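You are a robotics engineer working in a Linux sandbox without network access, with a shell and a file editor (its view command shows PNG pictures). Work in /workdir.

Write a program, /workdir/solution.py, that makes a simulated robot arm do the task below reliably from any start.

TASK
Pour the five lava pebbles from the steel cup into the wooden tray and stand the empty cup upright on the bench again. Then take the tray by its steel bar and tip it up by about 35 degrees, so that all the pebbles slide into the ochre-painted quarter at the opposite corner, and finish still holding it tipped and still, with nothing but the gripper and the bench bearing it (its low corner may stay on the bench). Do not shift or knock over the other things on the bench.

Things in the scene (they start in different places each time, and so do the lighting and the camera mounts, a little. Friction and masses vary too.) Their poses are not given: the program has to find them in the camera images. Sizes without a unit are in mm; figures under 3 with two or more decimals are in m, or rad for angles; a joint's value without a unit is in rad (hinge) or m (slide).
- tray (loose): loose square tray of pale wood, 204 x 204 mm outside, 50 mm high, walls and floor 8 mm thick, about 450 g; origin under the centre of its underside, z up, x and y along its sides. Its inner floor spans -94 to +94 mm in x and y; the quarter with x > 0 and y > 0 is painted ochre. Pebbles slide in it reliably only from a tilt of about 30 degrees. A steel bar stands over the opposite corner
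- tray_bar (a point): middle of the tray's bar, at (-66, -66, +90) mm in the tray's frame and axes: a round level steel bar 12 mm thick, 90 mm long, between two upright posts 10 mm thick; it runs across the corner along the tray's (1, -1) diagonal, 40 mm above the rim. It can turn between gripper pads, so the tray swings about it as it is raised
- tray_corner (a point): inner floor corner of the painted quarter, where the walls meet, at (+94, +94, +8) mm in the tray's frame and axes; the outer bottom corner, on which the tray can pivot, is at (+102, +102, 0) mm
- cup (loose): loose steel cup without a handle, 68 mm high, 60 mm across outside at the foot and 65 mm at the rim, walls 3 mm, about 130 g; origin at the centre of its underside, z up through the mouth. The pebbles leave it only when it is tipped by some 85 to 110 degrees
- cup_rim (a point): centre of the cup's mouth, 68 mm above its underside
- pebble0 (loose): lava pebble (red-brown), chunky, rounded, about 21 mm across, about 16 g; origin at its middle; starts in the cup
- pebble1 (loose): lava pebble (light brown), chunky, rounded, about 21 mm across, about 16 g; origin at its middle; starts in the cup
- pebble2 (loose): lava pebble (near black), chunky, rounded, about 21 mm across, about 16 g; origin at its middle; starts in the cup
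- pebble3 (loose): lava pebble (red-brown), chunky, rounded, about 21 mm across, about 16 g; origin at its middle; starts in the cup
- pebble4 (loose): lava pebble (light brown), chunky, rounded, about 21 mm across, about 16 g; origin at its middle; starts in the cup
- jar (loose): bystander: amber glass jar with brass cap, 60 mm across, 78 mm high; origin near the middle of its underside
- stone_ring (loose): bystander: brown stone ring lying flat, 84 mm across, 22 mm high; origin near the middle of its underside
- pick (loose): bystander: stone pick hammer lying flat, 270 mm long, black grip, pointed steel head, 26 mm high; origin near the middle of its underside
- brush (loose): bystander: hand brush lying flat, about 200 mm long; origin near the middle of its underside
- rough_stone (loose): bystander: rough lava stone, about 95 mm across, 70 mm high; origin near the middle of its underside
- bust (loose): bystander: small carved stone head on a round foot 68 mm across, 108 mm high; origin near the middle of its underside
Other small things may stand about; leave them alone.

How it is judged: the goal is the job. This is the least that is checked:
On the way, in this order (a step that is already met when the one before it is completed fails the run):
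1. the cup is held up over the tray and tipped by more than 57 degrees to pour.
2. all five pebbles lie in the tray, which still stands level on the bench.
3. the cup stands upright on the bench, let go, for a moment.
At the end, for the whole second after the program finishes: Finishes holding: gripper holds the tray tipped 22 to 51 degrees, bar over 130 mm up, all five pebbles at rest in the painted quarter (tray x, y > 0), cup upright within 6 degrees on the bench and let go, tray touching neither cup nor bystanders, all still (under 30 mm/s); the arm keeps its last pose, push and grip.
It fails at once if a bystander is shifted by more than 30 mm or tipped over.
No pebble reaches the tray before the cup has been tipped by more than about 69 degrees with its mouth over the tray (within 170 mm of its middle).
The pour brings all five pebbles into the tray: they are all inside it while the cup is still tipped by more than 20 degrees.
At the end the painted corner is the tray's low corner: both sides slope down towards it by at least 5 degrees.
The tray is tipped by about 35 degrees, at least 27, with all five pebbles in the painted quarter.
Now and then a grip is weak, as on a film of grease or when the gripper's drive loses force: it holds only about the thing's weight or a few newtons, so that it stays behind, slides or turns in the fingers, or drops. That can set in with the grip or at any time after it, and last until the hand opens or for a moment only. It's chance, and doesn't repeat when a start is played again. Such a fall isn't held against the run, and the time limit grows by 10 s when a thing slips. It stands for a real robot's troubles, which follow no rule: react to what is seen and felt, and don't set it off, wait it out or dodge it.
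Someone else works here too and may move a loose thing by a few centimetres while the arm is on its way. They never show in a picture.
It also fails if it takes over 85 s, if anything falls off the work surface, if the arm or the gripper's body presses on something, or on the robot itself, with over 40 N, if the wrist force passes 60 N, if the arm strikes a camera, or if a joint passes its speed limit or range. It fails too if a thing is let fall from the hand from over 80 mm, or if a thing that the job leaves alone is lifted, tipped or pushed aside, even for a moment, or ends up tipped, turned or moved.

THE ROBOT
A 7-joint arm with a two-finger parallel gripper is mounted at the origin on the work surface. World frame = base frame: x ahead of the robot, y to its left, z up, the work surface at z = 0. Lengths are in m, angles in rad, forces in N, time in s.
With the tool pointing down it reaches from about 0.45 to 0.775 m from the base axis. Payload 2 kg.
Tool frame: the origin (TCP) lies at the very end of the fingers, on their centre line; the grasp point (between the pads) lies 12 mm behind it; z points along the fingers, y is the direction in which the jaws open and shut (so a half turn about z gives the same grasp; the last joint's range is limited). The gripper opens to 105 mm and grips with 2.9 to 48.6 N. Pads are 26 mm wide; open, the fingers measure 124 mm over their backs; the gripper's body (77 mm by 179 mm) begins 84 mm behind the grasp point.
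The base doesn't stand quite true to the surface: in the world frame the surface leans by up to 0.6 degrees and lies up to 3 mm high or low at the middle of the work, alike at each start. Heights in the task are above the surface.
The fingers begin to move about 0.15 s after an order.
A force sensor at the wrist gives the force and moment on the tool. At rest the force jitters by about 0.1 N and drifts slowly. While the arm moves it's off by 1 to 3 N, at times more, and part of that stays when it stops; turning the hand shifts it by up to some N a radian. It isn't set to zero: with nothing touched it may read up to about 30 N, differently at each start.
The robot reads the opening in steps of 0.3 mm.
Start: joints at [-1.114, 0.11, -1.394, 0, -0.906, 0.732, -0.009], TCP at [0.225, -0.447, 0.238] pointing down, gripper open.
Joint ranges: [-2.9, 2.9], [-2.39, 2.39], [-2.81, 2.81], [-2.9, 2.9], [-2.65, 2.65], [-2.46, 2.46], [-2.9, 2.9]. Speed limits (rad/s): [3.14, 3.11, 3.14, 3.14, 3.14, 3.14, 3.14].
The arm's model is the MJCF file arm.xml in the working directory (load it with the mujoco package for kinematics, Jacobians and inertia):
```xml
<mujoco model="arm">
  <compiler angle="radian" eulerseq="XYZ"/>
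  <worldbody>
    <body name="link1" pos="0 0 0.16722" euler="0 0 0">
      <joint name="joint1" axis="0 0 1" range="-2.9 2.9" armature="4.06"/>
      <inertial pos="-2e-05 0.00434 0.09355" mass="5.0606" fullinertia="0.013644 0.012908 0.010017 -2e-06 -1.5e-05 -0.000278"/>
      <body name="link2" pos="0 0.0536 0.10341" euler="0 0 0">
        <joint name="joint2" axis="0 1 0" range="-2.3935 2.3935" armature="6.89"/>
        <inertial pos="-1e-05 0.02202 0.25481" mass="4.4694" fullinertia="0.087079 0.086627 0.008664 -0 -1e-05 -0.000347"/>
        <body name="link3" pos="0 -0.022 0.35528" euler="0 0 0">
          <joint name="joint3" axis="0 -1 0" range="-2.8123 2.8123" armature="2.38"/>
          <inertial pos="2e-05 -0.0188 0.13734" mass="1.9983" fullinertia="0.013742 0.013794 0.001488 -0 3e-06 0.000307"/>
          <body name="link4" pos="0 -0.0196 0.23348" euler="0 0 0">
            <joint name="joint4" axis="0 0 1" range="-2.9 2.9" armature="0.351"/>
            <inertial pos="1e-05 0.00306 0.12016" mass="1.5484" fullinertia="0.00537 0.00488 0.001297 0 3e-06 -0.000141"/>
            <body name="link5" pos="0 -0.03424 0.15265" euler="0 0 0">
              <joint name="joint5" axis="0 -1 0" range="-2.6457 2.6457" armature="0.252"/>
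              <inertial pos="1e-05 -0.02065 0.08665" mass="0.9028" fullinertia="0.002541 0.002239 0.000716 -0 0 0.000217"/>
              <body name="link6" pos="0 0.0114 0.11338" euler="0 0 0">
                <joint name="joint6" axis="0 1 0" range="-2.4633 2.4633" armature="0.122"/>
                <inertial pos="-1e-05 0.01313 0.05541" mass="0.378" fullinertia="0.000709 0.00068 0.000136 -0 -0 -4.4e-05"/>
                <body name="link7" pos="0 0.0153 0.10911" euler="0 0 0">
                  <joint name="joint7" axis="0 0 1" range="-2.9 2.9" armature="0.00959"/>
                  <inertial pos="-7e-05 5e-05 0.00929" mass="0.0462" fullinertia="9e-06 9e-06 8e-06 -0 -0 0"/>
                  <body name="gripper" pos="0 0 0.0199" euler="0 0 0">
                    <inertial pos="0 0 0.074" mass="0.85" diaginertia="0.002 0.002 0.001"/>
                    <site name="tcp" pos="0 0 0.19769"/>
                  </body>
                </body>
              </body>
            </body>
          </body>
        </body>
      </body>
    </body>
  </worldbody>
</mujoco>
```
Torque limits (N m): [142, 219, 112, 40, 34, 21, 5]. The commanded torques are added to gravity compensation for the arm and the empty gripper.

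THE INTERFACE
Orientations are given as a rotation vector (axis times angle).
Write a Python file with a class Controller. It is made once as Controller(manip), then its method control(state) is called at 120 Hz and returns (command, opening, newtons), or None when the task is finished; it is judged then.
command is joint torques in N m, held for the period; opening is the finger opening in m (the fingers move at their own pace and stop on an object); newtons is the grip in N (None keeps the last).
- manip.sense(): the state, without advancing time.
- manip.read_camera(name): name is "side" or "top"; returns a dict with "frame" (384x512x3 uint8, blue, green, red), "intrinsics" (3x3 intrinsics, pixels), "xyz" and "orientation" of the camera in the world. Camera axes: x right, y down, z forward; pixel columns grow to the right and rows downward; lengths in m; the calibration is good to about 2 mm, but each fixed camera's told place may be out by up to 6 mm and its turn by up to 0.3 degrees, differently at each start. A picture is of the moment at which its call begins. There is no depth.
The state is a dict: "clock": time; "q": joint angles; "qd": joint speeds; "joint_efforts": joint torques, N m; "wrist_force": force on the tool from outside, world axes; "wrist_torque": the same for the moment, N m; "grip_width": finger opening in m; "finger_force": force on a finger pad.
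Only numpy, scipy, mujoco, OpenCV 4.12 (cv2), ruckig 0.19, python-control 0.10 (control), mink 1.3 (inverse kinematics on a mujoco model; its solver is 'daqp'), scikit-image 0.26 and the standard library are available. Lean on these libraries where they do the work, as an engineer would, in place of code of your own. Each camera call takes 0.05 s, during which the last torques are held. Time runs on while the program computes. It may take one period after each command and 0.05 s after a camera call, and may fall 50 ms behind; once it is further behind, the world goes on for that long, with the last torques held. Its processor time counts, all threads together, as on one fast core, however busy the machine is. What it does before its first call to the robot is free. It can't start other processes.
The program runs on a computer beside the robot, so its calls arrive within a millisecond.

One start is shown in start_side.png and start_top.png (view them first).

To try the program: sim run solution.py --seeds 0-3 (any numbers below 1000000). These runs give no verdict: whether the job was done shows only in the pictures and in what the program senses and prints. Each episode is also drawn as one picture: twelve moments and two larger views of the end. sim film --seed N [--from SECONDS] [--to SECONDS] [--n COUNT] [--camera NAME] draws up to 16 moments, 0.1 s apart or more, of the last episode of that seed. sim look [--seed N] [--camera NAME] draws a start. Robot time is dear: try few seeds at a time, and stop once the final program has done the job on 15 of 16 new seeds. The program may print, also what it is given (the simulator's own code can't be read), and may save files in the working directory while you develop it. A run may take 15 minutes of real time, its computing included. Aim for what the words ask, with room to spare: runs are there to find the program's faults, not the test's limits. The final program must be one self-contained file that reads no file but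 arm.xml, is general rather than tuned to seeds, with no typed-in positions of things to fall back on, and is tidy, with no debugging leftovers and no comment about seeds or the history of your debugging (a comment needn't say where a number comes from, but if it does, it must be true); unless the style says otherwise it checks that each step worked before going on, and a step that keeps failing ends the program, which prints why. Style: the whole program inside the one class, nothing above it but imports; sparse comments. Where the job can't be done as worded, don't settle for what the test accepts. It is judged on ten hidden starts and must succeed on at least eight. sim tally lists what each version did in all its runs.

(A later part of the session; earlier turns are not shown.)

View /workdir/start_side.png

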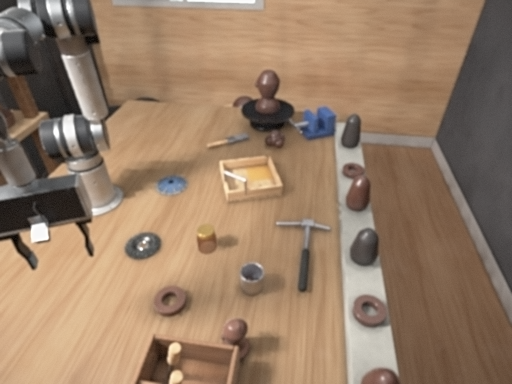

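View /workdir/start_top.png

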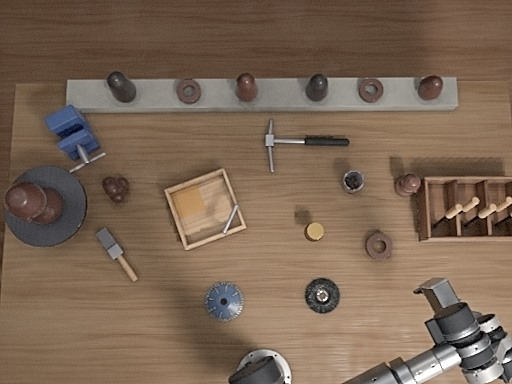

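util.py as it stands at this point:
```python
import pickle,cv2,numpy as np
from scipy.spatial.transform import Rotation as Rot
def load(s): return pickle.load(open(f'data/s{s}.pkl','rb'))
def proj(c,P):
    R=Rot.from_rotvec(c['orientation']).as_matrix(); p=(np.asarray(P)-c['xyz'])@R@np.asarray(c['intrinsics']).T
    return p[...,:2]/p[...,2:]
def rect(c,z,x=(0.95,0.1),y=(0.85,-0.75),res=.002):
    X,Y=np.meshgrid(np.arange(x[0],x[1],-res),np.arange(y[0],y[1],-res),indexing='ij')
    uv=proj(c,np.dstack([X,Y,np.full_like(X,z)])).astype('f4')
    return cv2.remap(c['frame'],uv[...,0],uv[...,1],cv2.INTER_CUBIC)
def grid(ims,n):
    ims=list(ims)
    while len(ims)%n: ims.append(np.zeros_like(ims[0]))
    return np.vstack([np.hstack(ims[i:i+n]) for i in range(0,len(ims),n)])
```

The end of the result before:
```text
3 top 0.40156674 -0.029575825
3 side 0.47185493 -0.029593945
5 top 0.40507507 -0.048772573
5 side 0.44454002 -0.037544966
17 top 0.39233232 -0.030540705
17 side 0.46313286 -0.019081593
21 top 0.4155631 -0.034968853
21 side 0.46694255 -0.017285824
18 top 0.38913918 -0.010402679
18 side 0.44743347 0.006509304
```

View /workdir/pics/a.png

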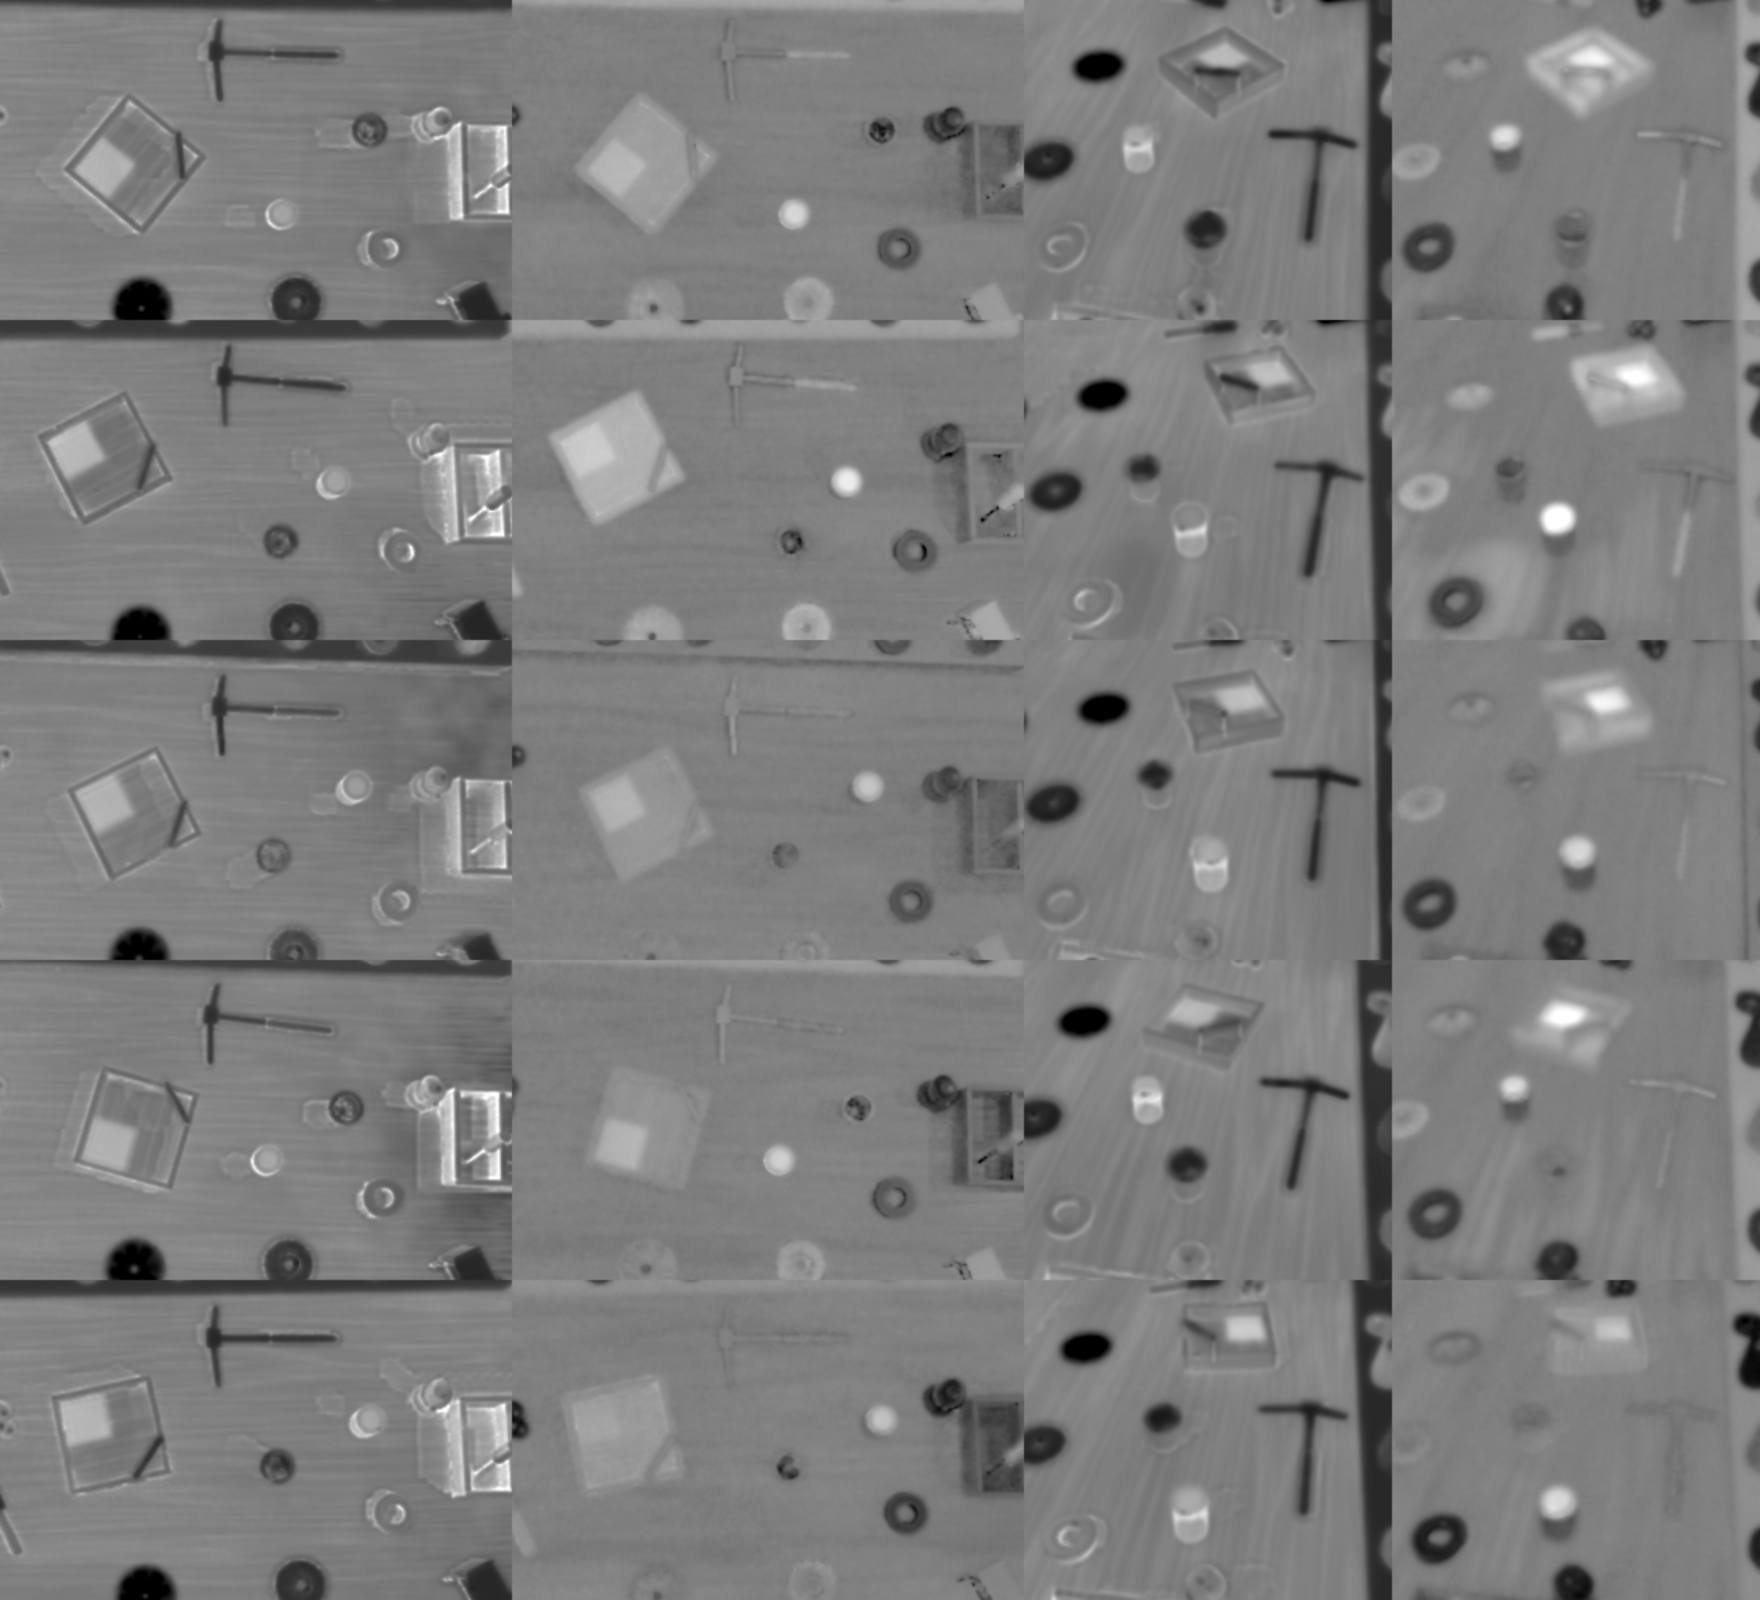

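```bash
cd /workdir; cat > kin.py <<'E'
import numpy as np, mujoco, mink, time
np.set_printoptions(precision=2,suppress=True,linewidth=160)
m=mujoco.MjModel.from_xml_path('arm.xml'); cfg=mink.Configuration(m)
q0=np.array([-1.114,0.11,-1.394,0,-0.906,0.732,-0.009])
ft=mink.FrameTask('tcp','site',1.,.3,lm_damping=.05); pt=mink.PostureTask(m,cost=np.array([0,1,1,1,1,1,0])*3e-3); pt.set_target(q0)
lim=[mink.ConfigurationLimit(m,min_distance_from_limits=.1)]
def frame(psi,a):
    u=np.array([np.cos(psi),np.sin(psi),0]); z=u*np.sin(a)-np.array([0,0,np.cos(a)]); y=np.cross([0,0,1],u); return np.c_[np.cross(y,z),y,z]
def ik(p,R,q,n=30):
    cfg.update(q); ft.set_target(mink.SE3.from_rotation_and_translation(mink.SO3.from_matrix(R),np.array(p)+.012*R[:,2]))
    for i in range(n):
        cfg.integrate_inplace(mink.solve_ik(cfg,[ft,pt],1.,'daqp',limits=lim),1.)
    return cfg.q.copy(),np.linalg.norm(ft.compute_error(cfg))
r=np.radians
t=time.time()
for p in([.44,-.15,.035],[.62,-.33,.035]):
  for psi in (-60,-30,0,30,60,90,120):
    q=q0.copy();q[0]=np.arctan2(p[1],p[0])
    q,e=ik(p,frame(r(psi),r(48)),q); print(p,psi,q,round(e,4),cfg.data.xpos[3:7].ravel())
print((time.time()-t)/14/30)
for p in([.52,.15,.11],[.6,.2,.11]):
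  for psi in (90,107,130):
    q=q0.copy();q[0]=.3
    for a in (48,20,-10,-40,-75):
      q,e=ik(p,frame(r(psi),r(a)),q); print(p,psi,a,q,round(e,4),cfg.data.xpos[4:7].ravel())
E
python kin.py
```

```text
[0.44, -0.15, 0.035] -60 [ 0.34  0.11 -2.34 -1.15 -0.72  0.21  2.24] 0.0003 [0.03 0.04 0.62 0.17 0.07 0.44 0.29 0.1  0.35 0.34 0.05 0.25]
[0.44, -0.15, 0.035] -30 [-0.05 -0.27 -2.7  -1.76 -0.3   0.05  2.1 ] 0.0038 [-0.09  0.04  0.61  0.06  0.01  0.44  0.18  0.01  0.34  0.25 -0.03  0.26]
[0.44, -0.15, 0.035] 0 [-0.91 -0.16 -2.59  1.41 -0.57  0.07 -2.09] 0.0006 [-0.01  0.06  0.62  0.07 -0.07  0.44  0.11 -0.13  0.31  0.2  -0.14  0.24]
[0.44, -0.15, 0.035] 30 [-1.05  0.18 -2.21  1.02 -0.76  0.3  -2.24] 0.0002 [ 0.06 -0.04  0.62  0.12 -0.19  0.45  0.15 -0.27  0.32  0.23 -0.26  0.24]
[0.44, -0.15, 0.035] 60 [-0.96  0.46 -1.79  0.75 -0.84  0.55 -2.35] 0.0001 [ 0.12 -0.11  0.59  0.2  -0.27  0.44  0.24 -0.37  0.33  0.31 -0.35  0.24]
[0.44, -0.15, 0.035] 90 [-0.8   0.69 -1.41  0.55 -0.88  0.82 -2.49] 0.0001 [ 0.18 -0.14  0.55  0.3  -0.3   0.43  0.37 -0.41  0.33  0.43 -0.39  0.24]
[0.44, -0.15, 0.035] 120 [-0.62  0.86 -1.11  0.34 -0.88  1.06 -2.72] 0.0001 [ 0.24 -0.13  0.5   0.4  -0.27  0.41  0.49 -0.37  0.34  0.55 -0.36  0.24]
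[0.62, -0.33, 0.035] -60 [-0.16  0.5  -1.82 -1.29 -0.53  0.11  1.91] 0.0004 [ 0.17  0.    0.58  0.34 -0.04  0.42  0.47 -0.07  0.34  0.51 -0.13  0.26]
[0.62, -0.33, 0.035] -30 [-0.5   0.35 -1.98  0.47 -0.19 -0.22 -0.45] 0.0011 [ 0.12 -0.03  0.6   0.26 -0.13  0.44  0.33 -0.21  0.33  0.41 -0.22  0.24]
[0.62, -0.33, 0.035] 0 [-0.83  0.47 -1.84  1.29 -0.51  0.1  -1.86] 0.0005 [ 0.13 -0.1   0.59  0.23 -0.24  0.43  0.29 -0.31  0.3   0.38 -0.33  0.23]
[0.62, -0.33, 0.035] 30 [-0.93  0.71 -1.43  0.96 -0.66  0.46 -1.95] 0.0001 [ 0.16 -0.17  0.54  0.27 -0.34  0.41  0.32 -0.44  0.31  0.41 -0.45  0.24]
[0.62, -0.33, 0.035] 60 [-0.89  1.02 -0.89  0.77 -0.68  0.92 -2.07] 0.0002 [ 0.21 -0.22  0.46  0.34 -0.4   0.38  0.4  -0.52  0.31  0.49 -0.54  0.24]
[0.62, -0.33, 0.035] 90 [-0.79  1.44 -0.16  0.65 -0.58  1.52 -2.19] 0.0068 [ 0.27 -0.23  0.32  0.42 -0.41  0.31  0.51 -0.54  0.28  0.61 -0.57  0.24]
[0.62, -0.33, 0.035] 120 [-0.64  2.    0.77  0.48 -0.27  2.35 -2.45] 0.1308 [ 0.28 -0.17  0.12  0.44 -0.32  0.2   0.54 -0.43  0.23  0.65 -0.48  0.25]
7.403407778058733e-05
[0.52, 0.15, 0.11] 90 48 [-0.29  0.42 -1.64  0.8  -0.84  0.6  -2.12] 0.0001 [ 0.34 -0.09  0.48  0.45 -0.15  0.39  0.51 -0.09  0.31]
[0.52, 0.15, 0.11] 90 20 [ 0.02  0.27 -1.59  0.36 -0.77  0.52 -1.66] 0.0001 [ 0.32  0.02  0.55  0.46 -0.01  0.49  0.52  0.03  0.4 ]
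[0.52, 0.15, 0.11] 90 -10 [ 0.39  0.35 -1.45 -0.16 -0.79  0.62 -1.15] 0.0 [0.32 0.14 0.55 0.47 0.17 0.52 0.53 0.19 0.42]
[0.52, 0.15, 0.11] 90 -40 [ 0.66  0.63 -1.25 -0.54 -0.85  0.86 -0.87] 0.0001 [0.33 0.27 0.49 0.47 0.34 0.46 0.53 0.34 0.36]
[0.52, 0.15, 0.11] 90 -75 [ 0.81  1.04 -1.02 -0.88 -0.89  1.2  -0.78] 0.0002 [0.35 0.38 0.34 0.46 0.47 0.29 0.53 0.45 0.2 ]
[0.52, 0.15, 0.11] 107 48 [-0.23  0.58 -1.39  0.7  -0.87  0.78 -2.22] 0.0001 [ 0.4  -0.08  0.48  0.52 -0.14  0.39  0.58 -0.08  0.31]
[0.52, 0.15, 0.11] 107 20 [ 0.03  0.36 -1.48  0.34 -0.8   0.61 -1.91] 0.0 [ 0.35  0.02  0.54  0.49 -0.01  0.49  0.55  0.03  0.4 ]
[0.52, 0.15, 0.11] 107 -10 [ 0.4   0.31 -1.51 -0.18 -0.78  0.57 -1.43] 0.0 [0.3  0.14 0.55 0.46 0.17 0.52 0.51 0.19 0.42]
[0.52, 0.15, 0.11] 107 -40 [ 0.72  0.49 -1.46 -0.63 -0.84  0.69 -1.01] 0.0001 [0.28 0.26 0.5  0.41 0.34 0.46 0.47 0.34 0.36]
[0.52, 0.15, 0.11] 107 -75 [ 0.91  0.88 -1.33 -0.98 -0.92  0.94 -0.76] 0.0001 [0.28 0.37 0.36 0.38 0.47 0.29 0.44 0.44 0.2 ]
[0.52, 0.15, 0.11] 130 48 [-0.12  0.78 -1.08  0.57 -0.87  1.04 -2.37] 0.0001 [ 0.47 -0.05  0.46  0.61 -0.09  0.4   0.67 -0.04  0.31]
[0.52, 0.15, 0.11] 130 20 [ 0.07  0.46 -1.33  0.28 -0.82  0.74 -2.23] 0.0 [0.38 0.04 0.54 0.53 0.02 0.49 0.59 0.05 0.4 ]
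[0.52, 0.15, 0.11] 130 -10 [ 0.39  0.25 -1.58 -0.17 -0.76  0.5  -1.83] 0.0 [0.29 0.13 0.55 0.44 0.16 0.52 0.49 0.18 0.42]
[0.52, 0.15, 0.11] 130 -40 [ 0.76  0.29 -1.75 -0.74 -0.78  0.47 -1.21] 0.0001 [0.22 0.22 0.5  0.34 0.3  0.46 0.4  0.3  0.36]
[0.52, 0.15, 0.11] 130 -75 [ 1.01  0.66 -1.76 -1.16 -0.91  0.66 -0.68] 0.0001 [0.19 0.32 0.38 0.26 0.42 0.28 0.34 0.39 0.2 ]
[0.6, 0.2, 0.11] 90 48 [-0.17  0.58 -1.41  0.84 -0.78  0.63 -2.  ] 0.0001 [ 0.41 -0.06  0.47  0.53 -0.1   0.38  0.59 -0.04  0.31]
[0.6, 0.2, 0.11] 90 20 [ 0.1   0.48 -1.32  0.36 -0.72  0.6  -1.56] 0.0 [0.39 0.05 0.53 0.54 0.03 0.48 0.6  0.08 0.4 ]
[0.6, 0.2, 0.11] 90 -10 [ 0.41  0.59 -1.13 -0.16 -0.73  0.76 -1.14] 0.0001 [0.39 0.18 0.53 0.54 0.21 0.51 0.61 0.24 0.42]
[0.6, 0.2, 0.11] 90 -40 [ 0.64  0.87 -0.89 -0.56 -0.75  1.06 -0.95] 0.0002 [0.4  0.31 0.46 0.54 0.38 0.44 0.61 0.39 0.36]
[0.6, 0.2, 0.11] 90 -75 [ 0.76  1.28 -0.61 -0.99 -0.67  1.49 -0.97] 0.0004 [0.4  0.4  0.3  0.52 0.49 0.28 0.61 0.5  0.2 ]
[0.6, 0.2, 0.11] 107 48 [-0.13  0.76 -1.13  0.75 -0.79  0.86 -2.09] 0.0001 [ 0.46 -0.05  0.45  0.6  -0.09  0.38  0.66 -0.03  0.31]
[0.6, 0.2, 0.11] 107 20 [ 0.1   0.57 -1.2   0.34 -0.74  0.71 -1.82] 0.0001 [0.42 0.06 0.52 0.57 0.04 0.48 0.63 0.08 0.4 ]
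[0.6, 0.2, 0.11] 107 -10 [ 0.42  0.55 -1.2  -0.18 -0.72  0.7  -1.42] 0.0001 [0.37 0.18 0.53 0.53 0.21 0.51 0.59 0.24 0.42]
[0.6, 0.2, 0.11] 107 -40 [ 0.69  0.72 -1.13 -0.64 -0.77  0.83 -1.09] 0.0001 [0.35 0.3  0.47 0.48 0.38 0.45 0.55 0.39 0.36]
[0.6, 0.2, 0.11] 107 -75 [ 0.85  1.07 -0.99 -1.05 -0.81  1.09 -0.92] 0.0002 [0.33 0.4  0.33 0.44 0.5  0.28 0.52 0.49 0.2 ]
[0.6, 0.2, 0.11] 130 48 [-0.04  0.99 -0.75  0.64 -0.74  1.22 -2.24] 0.0003 [ 0.53 -0.01  0.43  0.67 -0.04  0.38  0.75  0.01  0.31]
[0.6, 0.2, 0.11] 130 20 [ 0.13  0.68 -1.03  0.29 -0.75  0.87 -2.15] 0.0001 [0.45 0.07 0.51 0.6  0.06 0.48 0.67 0.1  0.4 ]
[0.6, 0.2, 0.11] 130 -10 [ 0.42  0.49 -1.29 -0.17 -0.71  0.61 -1.81] 0.0 [0.36 0.17 0.54 0.51 0.2  0.51 0.57 0.23 0.42]
[0.6, 0.2, 0.11] 130 -40 [ 0.72  0.51 -1.46 -0.73 -0.74  0.55 -1.29] 0.0001 [0.28 0.27 0.49 0.41 0.35 0.45 0.48 0.35 0.36]
[0.6, 0.2, 0.11] 130 -75 [ 0.94  0.82 -1.48 -1.22 -0.86  0.72 -0.81] 0.0001 [0.25 0.36 0.36 0.34 0.46 0.28 0.41 0.44 0.2 ]
```

```bash
cd /workdir; cat > solution.py <<'E'
import itertools

import cv2
import mink
import mujoco
import numpy as np
import ruckig
from scipy.interpolate import BSpline, CubicSpline
from scipy.spatial.transform import Rotation


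class Controller:
    """Pours the pebbles, stands the cup down, then tips the tray by its bar."""

    DT = 1 / 120
    OMEGA = 28.0
    LUM, WARM, GREEN = range(3)
    CUP_H, CUP_R = 0.068, 0.0325
    GRASP_H, GRASP_PITCH = 0.038, np.radians(40)
    BAR = np.array([-0.066, -0.066, 0.090])
    PIVOT = np.array([0.102, 0.102, 0.0])

    def __init__(self, manip):
        self.manip = manip
        self.model = mujoco.MjModel.from_xml_path("arm.xml")
        self.data = mujoco.MjData(self.model)
        self.model.opt.gravity[:] = 0
        self.config = mink.Configuration(self.model)
        self.reach = mink.FrameTask("tcp", "site", 1.0, 0.3, lm_damping=0.05)
        self.posture = mink.PostureTask(self.model, 3e-3 * np.array([0, 1, 1, 1, 1, 1, 0]))
        self.limits = [mink.ConfigurationLimit(self.model, min_distance_from_limits=0.12)]
        self.opening, self.newtons = 0.105, 40.0
        self.integral = np.zeros(7)
        self.ref = None
        self.job = self.run()

    def control(self, state):
        self.state = state
        if self.ref is None:
            self.ref = np.array([state["q"], np.zeros(7), np.zeros(7)])
            self.posture.set_target(state["q"])
            self.pose = self.pose_of(state["q"])
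        try:
            next(self.job)
        except StopIteration:
            return None
        return self.torque(), self.opening, self.newtons

    def torque(self):
        q, qd = self.state["q"], self.state["qd"]
        error, w = self.ref[0] - q, self.OMEGA
        self.integral = np.clip(self.integral + 4 * error * self.DT, -0.02, 0.02)
        self.data.qpos[:], self.data.qvel[:] = q, self.ref[1]
        self.data.qacc[:] = self.ref[2] + w * w * (error + self.integral) + 1.6 * w * (self.ref[1] - qd)
        mujoco.mj_inverse(self.model, self.data)
        return self.data.qfrc_inverse.copy()

    # ---- motion: a pose is (grasp point x, y, z, heading, lean, pitch)

    @staticmethod
    def axes(pose):
        return Rotation.from_euler("ZXY", [pose[3], pose[4], -pose[5]]).as_matrix() * [-1, 1, -1]

    def pose_of(self, q):
        self.config.update(q)
        tcp = self.config.get_transform_frame_to_world("tcp", "site")
        axes = tcp.rotation().as_matrix()
        angles = Rotation.from_matrix(axes * [-1, 1, -1]).as_euler("ZXY") * [1, 1, -1]
        return np.r_[tcp.translation() - 0.012 * axes[:, 2], angles]

    def solve(self, pose, q, rounds=4):
        axes = self.axes(pose)
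        self.config.update(q)
        self.reach.set_target(mink.SE3.from_rotation_and_translation(
            mink.SO3.from_matrix(axes), pose[:3] + 0.012 * axes[:, 2]))
        for _ in range(rounds):
            step = mink.solve_ik(self.config, [self.reach, self.posture], 1.0, "daqp", limits=self.limits)
            self.config.integrate_inplace(step, 1.0)
        return self.config.q.copy(), np.linalg.norm(self.reach.compute_error(self.config))

    def move(self, *poses, speed=0.35, spin=1.2, stop=None):
        """Follows a curve that rounds off the given poses; returns False if `stop` cut it short."""
        keys = np.array([self.pose, *poses])
        degree = min(2, len(poses))
        knots = np.r_[np.zeros(degree), np.linspace(0, 1, len(keys) - degree + 1), np.ones(degree)]
        dense = BSpline(knots, keys, degree)(np.linspace(0, 1, 200))
        steps = np.diff(dense, axis=0)
        cost = np.hypot(np.linalg.norm(steps[:, :3], axis=1) / speed, np.linalg.norm(steps[:, 3:], axis=1) / spin)
        arc = np.r_[0, np.cumsum(cost + 1e-6)]
        times = np.linspace(0, arc[-1], int(np.clip(arc[-1] / 0.08, 3, 30)))
        path = CubicSpline(arc, dense)
        joints = [self.ref[0]]
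        for t in times[1:]:
            q, miss = self.solve(path(t), joints[-1])
            if miss > 0.006:
                print('miss', miss, path(t))
            joints.append(q)
            if len(joints) % 4 == 0:
                yield
        spline = CubicSpline(times, joints)
        order = ruckig.InputParameter(1)
        order.current_position, order.target_position = [0.0], [arc[-1]]
        order.max_velocity = [min(1.0, 1.8 / (np.abs(spline(times, 1)).max() + 1e-6))]
        order.max_acceleration, order.max_jerk = [2.5], [15.0]
        timing = ruckig.Trajectory(1)
        ruckig.Ruckig(1).calculate(order, timing)
        yield
        start = self.state["clock"]
        while True:
            t = self.state["clock"] - start
            (s,), (v,), (a,) = timing.at_time(min(t, timing.duration))
            self.ref = np.array([spline(s), spline(s, 1) * v, spline(s, 2) * v * v + spline(s, 1) * a])
            self.pose = path(s)
            if t >= timing.duration:
                return True
            if stop and stop():
                self.ref[1:] = 0
                return False
            yield

    def wait(self, seconds):
        end = self.state["clock"] + seconds
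        while self.state["clock"] < end:
            yield

    def grip(self, opening):
        self.opening = opening
        yield from self.wait(0.3)
        for _ in range(20):
            width = self.state["grip_width"]
            yield from self.wait(0.1)
            if abs(self.state["grip_width"] - width) < 0.0005:
                break

    # ---- vision

    def look(self):
        yield from self.wait(0.15)
        self.views = []
        for name in ("top", "side"):
            self.views.append(self.digest(self.manip.read_camera(name)))
            yield from self.wait(0.03)

    @staticmethod
    def digest(shot):
        """Log brightness and two shadow-proof colour channels, both zero on bare bench."""
        log = np.log(cv2.GaussianBlur(shot["frame"].astype(np.float32), (0, 0), 0.6) + 4)
        image = cv2.transform(log, np.array([[0.3, 0.4, 0.3], [-1, 0, 1], [-0.45, 1, -0.55]]))
        image -= np.median(image[100:320:4, 130:380:4], axis=(0, 1))
        matrix = shot["intrinsics"] @ Rotation.from_rotvec(shot["orientation"]).as_matrix().T
        return {"image": image, "matrix": matrix, "eye": np.asarray(shot["xyz"])}

    @staticmethod
    def sample(view, points):
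        """Image channels at world points of shape (n, m, 3)."""
        rays = (points - view["eye"]).astype(np.float32) @ view["matrix"].T.astype(np.float32)
        return cv2.remap(view["image"], rays[..., :2] / rays[..., 2:], None, cv2.INTER_LINEAR)

    @staticmethod
    def plane(z, step=0.004):
        x, y = np.meshgrid(np.arange(0.25, 0.86, step), np.arange(-0.6, 0.6, step), indexing="ij")
        return np.dstack([x, y, np.full_like(x, z)])

    def contrast(self, view, probes, origins, axes):
        """Mean saturated contrast over probe pairs, for each pose of the thing that carries them."""
        total = 0
        for high, low, channel, weight in probes:
            points = origins[:, None] + np.vstack([high, low]) @ axes.transpose(0, 2, 1)
            values = self.sample(view, points)[..., channel]
            gap = (values[:, :len(high)] - values[:, len(high):]) / (0.25, 0.2, 0.04)[channel]
            total = total + weight * np.tanh(gap).mean(axis=1)
        return total / sum(probe[3] for probe in probes)

    @staticmethod
    def search(score, centre, spans, counts, levels=4):
        """Coarse-to-fine grid search; returns the best parameters and their score."""
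        centre, spans = np.array(centre, float), np.array(spans, float)
        for _ in range(levels):
            grid = centre + spans * np.array(list(itertools.product(*(np.linspace(-1, 1, n) for n in counts))))
            scores = []
            for chunk in np.array_split(grid, len(grid) // 200 + 1):
                scores.append(score(chunk))
                yield
            scores = np.concatenate(scores)
            centre = grid[scores.argmax()]
            spans, counts = 2 * spans / (np.array(counts) - 1), [5] * len(counts)
        return centre, scores.max()

    def tray_probes(self, view, origin, axes):
        def line(a, b, n):
            return np.linspace(a, b, n) / 1000

        top = view is self.views[0]
        eye = (view["eye"] - origin) @ axes
        outer, inner = [], []
        for nx, ny in ((1, 0), (0, 1), (-1, 0), (0, -1)):
            normal, along = np.array([nx, ny, 0]), np.array([-ny, nx, 0])
            edge = line(-90 * along, 90 * along, 9)
            z = [0, 0, 0.05 if top or eye @ normal < 0.102 else 0.0]
            gap = 0.0035 if top else 0.006
            outer.append([edge + z + (0.102 + side * gap) * normal for side in (-1, 1)])
            inner.append([edge + z + (0.094 + side * gap) * normal for side in (1, -1)])
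        outer, inner = np.concatenate(outer, axis=1), np.concatenate(inner, axis=1)
        paint = [np.vstack([line((s, 12, 8), (s, 75, 8), 5), line((12, s, 8), (75, s, 8), 5)]) for s in (7, -7)]
        bar = line((-90, -42, 90), (-42, -90, 90), 5)
        beside = np.vstack([bar + [0.009, 0.009, 0], bar - [0.009, 0.009, 0]])
        probes = [(*outer, self.LUM, 2), (*outer, self.GREEN, 1), (*paint, self.WARM, 1),
                  (beside, np.vstack([bar, bar]), self.WARM, 0.7)]
        return probes + [(*inner, self.LUM, 1.5)] if top else probes

    @staticmethod
    def tray_frames(params):
        """Origins and axes for rows of (x, y, yaw)."""
        params = np.atleast_2d(params)
        return params * [1, 1, 0], Rotation.from_rotvec(params[:, 2:] * [0, 0, 1]).as_matrix()

    def tray_score(self, params, weights=(0.7, 0.3)):
        origins, axes = self.tray_frames(params)
        middle = len(origins) // 2
        return sum(weight * self.contrast(view, self.tray_probes(view, origins[middle], axes[middle]), origins, axes)
                   for view, weight in zip(self.views, weights) if weight)

    def find_tray(self):
        """Starts from the painted quarter and tries every yaw about it."""
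        grid = self.plane(0.008)
        image = self.sample(self.views[0], grid)
        paint = np.minimum(image[..., self.WARM] / 0.2, image[..., self.GREEN] / 0.04).clip(0, 1)
        patch = grid.reshape(-1, 3)[cv2.GaussianBlur(paint, (0, 0), 8).argmax()]

        def about_patch(params):
            _, axes = self.tray_frames(params)
            return params - axes @ [0.047, 0.047, 0]

        rough, _ = yield from self.search(lambda p: self.tray_score(about_patch(p), (1, 0)),
                                          [*patch[:2], 1.0], [0.012, 0.012, np.pi], [5, 5, 73], 2)
        return (yield from self.search(self.tray_score, about_patch(rough[None])[0], [0.008, 0.008, 0.06], [7] * 3))

    def cup_probes(self, view):
        def ring(radius):
            turn = np.linspace(0, 2 * np.pi, 16, endpoint=False)
            return np.c_[radius * np.cos(turn), radius * np.sin(turn), np.full(16, self.CUP_H)]

        if view is self.views[0]:
            return [(ring(0.031), ring(0.025), self.LUM, 1), (ring(0.039), ring(0.031), self.WARM, 1)]
        return [(ring(0.031), ring(0.022), self.LUM, 0.5), (ring(0.040), ring(0.027), self.WARM, 1)]

    def cup_score(self, params, weights=(0.65, 0.35)):
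        origins = np.c_[params, np.zeros(len(params))]
        return sum(weight * self.contrast(view, self.cup_probes(view), origins, np.eye(3)[None])
                   for view, weight in zip(self.views, weights) if weight)

    def find_cup(self):
        grid = self.plane(self.CUP_H)
        grey = [-self.sample(view, grid)[..., self.WARM].clip(-0.3, 0) for view in self.views]
        blob = sum(cv2.GaussianBlur(g, (0, 0), 4) - cv2.GaussianBlur(g, (0, 0), 9) for g in grey)
        peaks = np.flatnonzero(blob == cv2.dilate(blob, np.ones((13, 13))))
        fits = []
        for peak in peaks[np.argsort(-blob.ravel()[peaks])[:6]]:
            fits.append((yield from self.search(self.cup_score, grid.reshape(-1, 3)[peak, :2], [0.018] * 2, [13] * 2)))
        self.fits = fits
        return max(fits, key=lambda fit: fit[1])

    def run(self):
        yield
E
cat > tv.py <<'E'
from util import *
import solution,time
np.set_printoptions(precision=4,suppress=True,linewidth=170)
def drive(g):
    try:
        while True: next(g)
    except StopIteration as e: return e.value
c=solution.Controller(None)
def setv(d): c.views=[c.digest(d[n]) for n in('top','side')]
def draw(d,tray=None,cup=None,k=3):
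    out=[]
    for n in('top','side'):
        im=cv2.resize(d[n]['frame'],None,fx=k,fy=k,interpolation=cv2.INTER_CUBIC)
        def pl(P,col): cv2.polylines(im,[((proj(d[n],P)+.5)*k-.5).round().astype('i4')],True,col,1)
        if tray is not None:
            o,A=tray
            pl(o+np.array([[1,1,0],[1,-1,0],[-1,-1,0],[-1,1,0]])*.102@A.T+A[:,2]*.05,(0,255,0))
            pl(o+np.array([[-.098,-.034,.09],[-.034,-.098,.09]])@A.T,(0,0,255))
        if cup is not None:
            t=np.linspace(0,6.28,30); o,A=cup
            pl(o+np.c_[.0325*np.cos(t),.0325*np.sin(t),t*0+.068]@A.T,(0,255,0))
            pl(o+np.c_[.03*np.cos(t),.03*np.sin(t),t*0]@A.T,(255,0,0))
        out.append(im)
    return out
if __name__=='__main__':
  ims=[]
  for s in range(24):
    d=load(s);setv(d);t=time.time()
    tr,ts=drive(c.find_tray());t1=time.time();cu,cs=drive(c.find_cup());t2=time.time()
    a=[drive(c.search(lambda p:c.tray_score(p,w),tr,[.016,.016,.06],[9]*3)) for w in((1,0),(0,1))]
    b=[drive(c.search(lambda p:c.cup_score(p,w),cu,[.016,.016],[9]*2)) for w in((1,0),(0,1))]
    print(s,tr,'%.2f (%.2f %.2f)'%(ts,a[0][1],a[1][1]),((a[1][0]-a[0][0])*1e3).round(),cu,'%.2f (%.2f %.2f) 2nd %.2f'%(cs,b[0][1],b[1][1],sorted(f[1] for f in c.fits)[-2]),((b[1][0]-b[0][0])*1e3).round(),'%.2f %.2f'%(t1-t,t2-t1))
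    o,A=c.tray_frames(tr); im=draw(d,(o[0],A[0]),(np.r_[cu,0],np.eye(3)),2)
    ims.append(np.hstack([im[0][260:560,280:780],im[1][270:620,380:650][:300]]))
  cv2.imwrite('pics/a.png',grid(ims[:10],2))
E
python tv.py
```

View /workdir/pics/a.png

```text
0 [0.584  0.1444 0.1098] 0.63 (0.69 0.52) [ -2.  -2. -13.] [ 0.5823 -0.2771] 0.86 (0.89 0.88) 2nd 0.29 [ 1. -6.] 0.04 0.02
1 [0.5653 0.2205 1.4163] 0.62 (0.71 0.51) [ 3. -8. -9.] [ 0.5794 -0.3277] 0.70 (0.87 0.86) 2nd 0.23 [  6. -18.] 0.03 0.02
2 [0.5637 0.1389 0.3405] 0.69 (0.75 0.61) [ 5.  4. 19.] [ 0.4661 -0.1805] 0.83 (0.88 0.79) 2nd 0.31 [ 4. -2.] 0.03 0.02
3 [0.5271 0.1354 0.9027] 0.67 (0.73 0.62) [  5.   4. -22.] [ 0.5993 -0.3374] 0.84 (0.88 0.88) 2nd 0.30 [6. 4.] 0.03 0.02
4 [0.6123 0.1601 1.4163] 0.59 (0.64 0.48) [-2. -2.  7.] [ 0.48   -0.1579] 0.75 (0.87 0.74) 2nd 0.20 [  3. -10.] 0.03 0.02
5 [0.5978 0.198  0.4839] 0.67 (0.75 0.58) [ -2.   8. -17.] [ 0.4234 -0.1585] 0.75 (0.74 0.78) 2nd 0.28 [ 0. -3.] 0.03 0.02
6 [0.5749 0.1519 0.6173] 0.58 (0.70 0.53) [ 5. 12.  2.] [ 0.4904 -0.1401] 0.80 (0.86 0.75) 2nd 0.27 [3. 5.] 0.03 0.02
7 [0.5817 0.206  0.3991] 0.66 (0.75 0.52) [-0.  8.  0.] [ 0.6041 -0.309 ] 0.86 (0.86 0.87) 2nd 0.32 [-2.  0.] 0.03 0.02
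8 [0.5519 0.2115 1.1995] 0.65 (0.70 0.54) [ 0. -1. -9.] [ 0.4795 -0.1639] 0.78 (0.90 0.70) 2nd 0.28 [ 3. -7.] 0.03 0.02
9 [0.6096 0.1492 1.1645] 0.51 (0.65 0.41) [-16.   3.  -6.] [ 0.4729 -0.1147] 0.73 (0.88 0.70) 2nd 0.21 [-8. -6.] 0.04 0.02
10 [0.6118 0.1428 0.2969] 0.61 (0.72 0.56) [ 5. 10. 11.] [ 0.5704 -0.2684] 0.78 (0.86 0.69) 2nd 0.27 [5. 0.] 0.04 0.02
11 [0.5253 0.1684 0.1273] 0.62 (0.71 0.55) [ 6.  4. -2.] [ 0.4241 -0.115 ] 0.78 (0.90 0.65) 2nd 0.23 [ 8. -4.] 0.04 0.02
12 [0.5414 0.2189 0.333 ] 0.60 (0.70 0.43) [ -7.  -2. -21.] [ 0.6095 -0.2747] 0.80 (0.86 0.87) 2nd 0.30 [-1. -9.] 0.03 0.02
13 [0.6114 0.209  0.4478] 0.60 (0.69 0.52) [ -8.  -3. -15.] [ 0.6178 -0.2665] 0.75 (0.87 0.88) 2nd 0.27 [-9. -8.] 0.04 0.02
14 [0.6166 0.1448 0.9589] 0.61 (0.73 0.46) [ -2. -10. -23.] [ 0.6026 -0.27  ] 0.75 (0.90 0.87) 2nd 0.25 [ -2. -15.] 0.04 0.02
15 [0.55   0.1482 0.9414] 0.52 (0.63 0.29) [  1.   3. -24.] [ 0.592  -0.2781] 0.86 (0.87 0.88) 2nd 0.27 [ 2. -5.] 0.04 0.02
16 [0.5275 0.1329 0.7282] 0.64 (0.73 0.51) [  4.   4. -15.] [ 0.4585 -0.1556] 0.78 (0.86 0.79) 2nd 0.24 [ 9. -4.] 0.04 0.02
17 [0.5219 0.1479 0.4975] 0.61 (0.72 0.54) [11. -1. -8.] [ 0.4389 -0.135 ] 0.73 (0.79 0.80) 2nd 0.23 [ 8. -7.] 0.04 0.02
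18 [0.5601 0.1921 0.1921] 0.62 (0.72 0.46) [-2. 10.  2.] [ 0.488  -0.1421] 0.83 (0.84 0.80) 2nd 0.26 [0. 0.] 0.04 0.02
19 [0.5326 0.1302 0.9314] 0.60 (0.68 0.43) [ -3.  -3. -11.] [ 0.5823 -0.2864] 0.77 (0.86 0.87) 2nd 0.22 [ -1. -11.] 0.04 0.02
20 [0.5467 0.1583 0.823 ] 0.65 (0.72 0.51) [ 3. -2. -6.] [ 0.4495 -0.1907] 0.76 (0.83 0.72) 2nd 0.23 [ 3. -5.] 0.04 0.02
21 [0.5287 0.135  1.3204] 0.55 (0.70 0.38) [-14.  -8.  -4.] [ 0.5781 -0.2912] 0.72 (0.88 0.86) 2nd 0.24 [ -9. -12.] 0.04 0.02
22 [0.5532 0.1394 1.    ] 0.65 (0.75 0.56) [ 3.  9. 13.] [ 0.4496 -0.1114] 0.82 (0.90 0.69) 2nd 0.28 [4. 1.] 0.04 0.02
23 [0.5906 0.1796 0.2357] 0.62 (0.71 0.50) [-7.  4.  9.] [ 0.5965 -0.31  ] 0.84 (0.86 0.84) 2nd 0.30 [-2. -4.] 0.04 0.02
```

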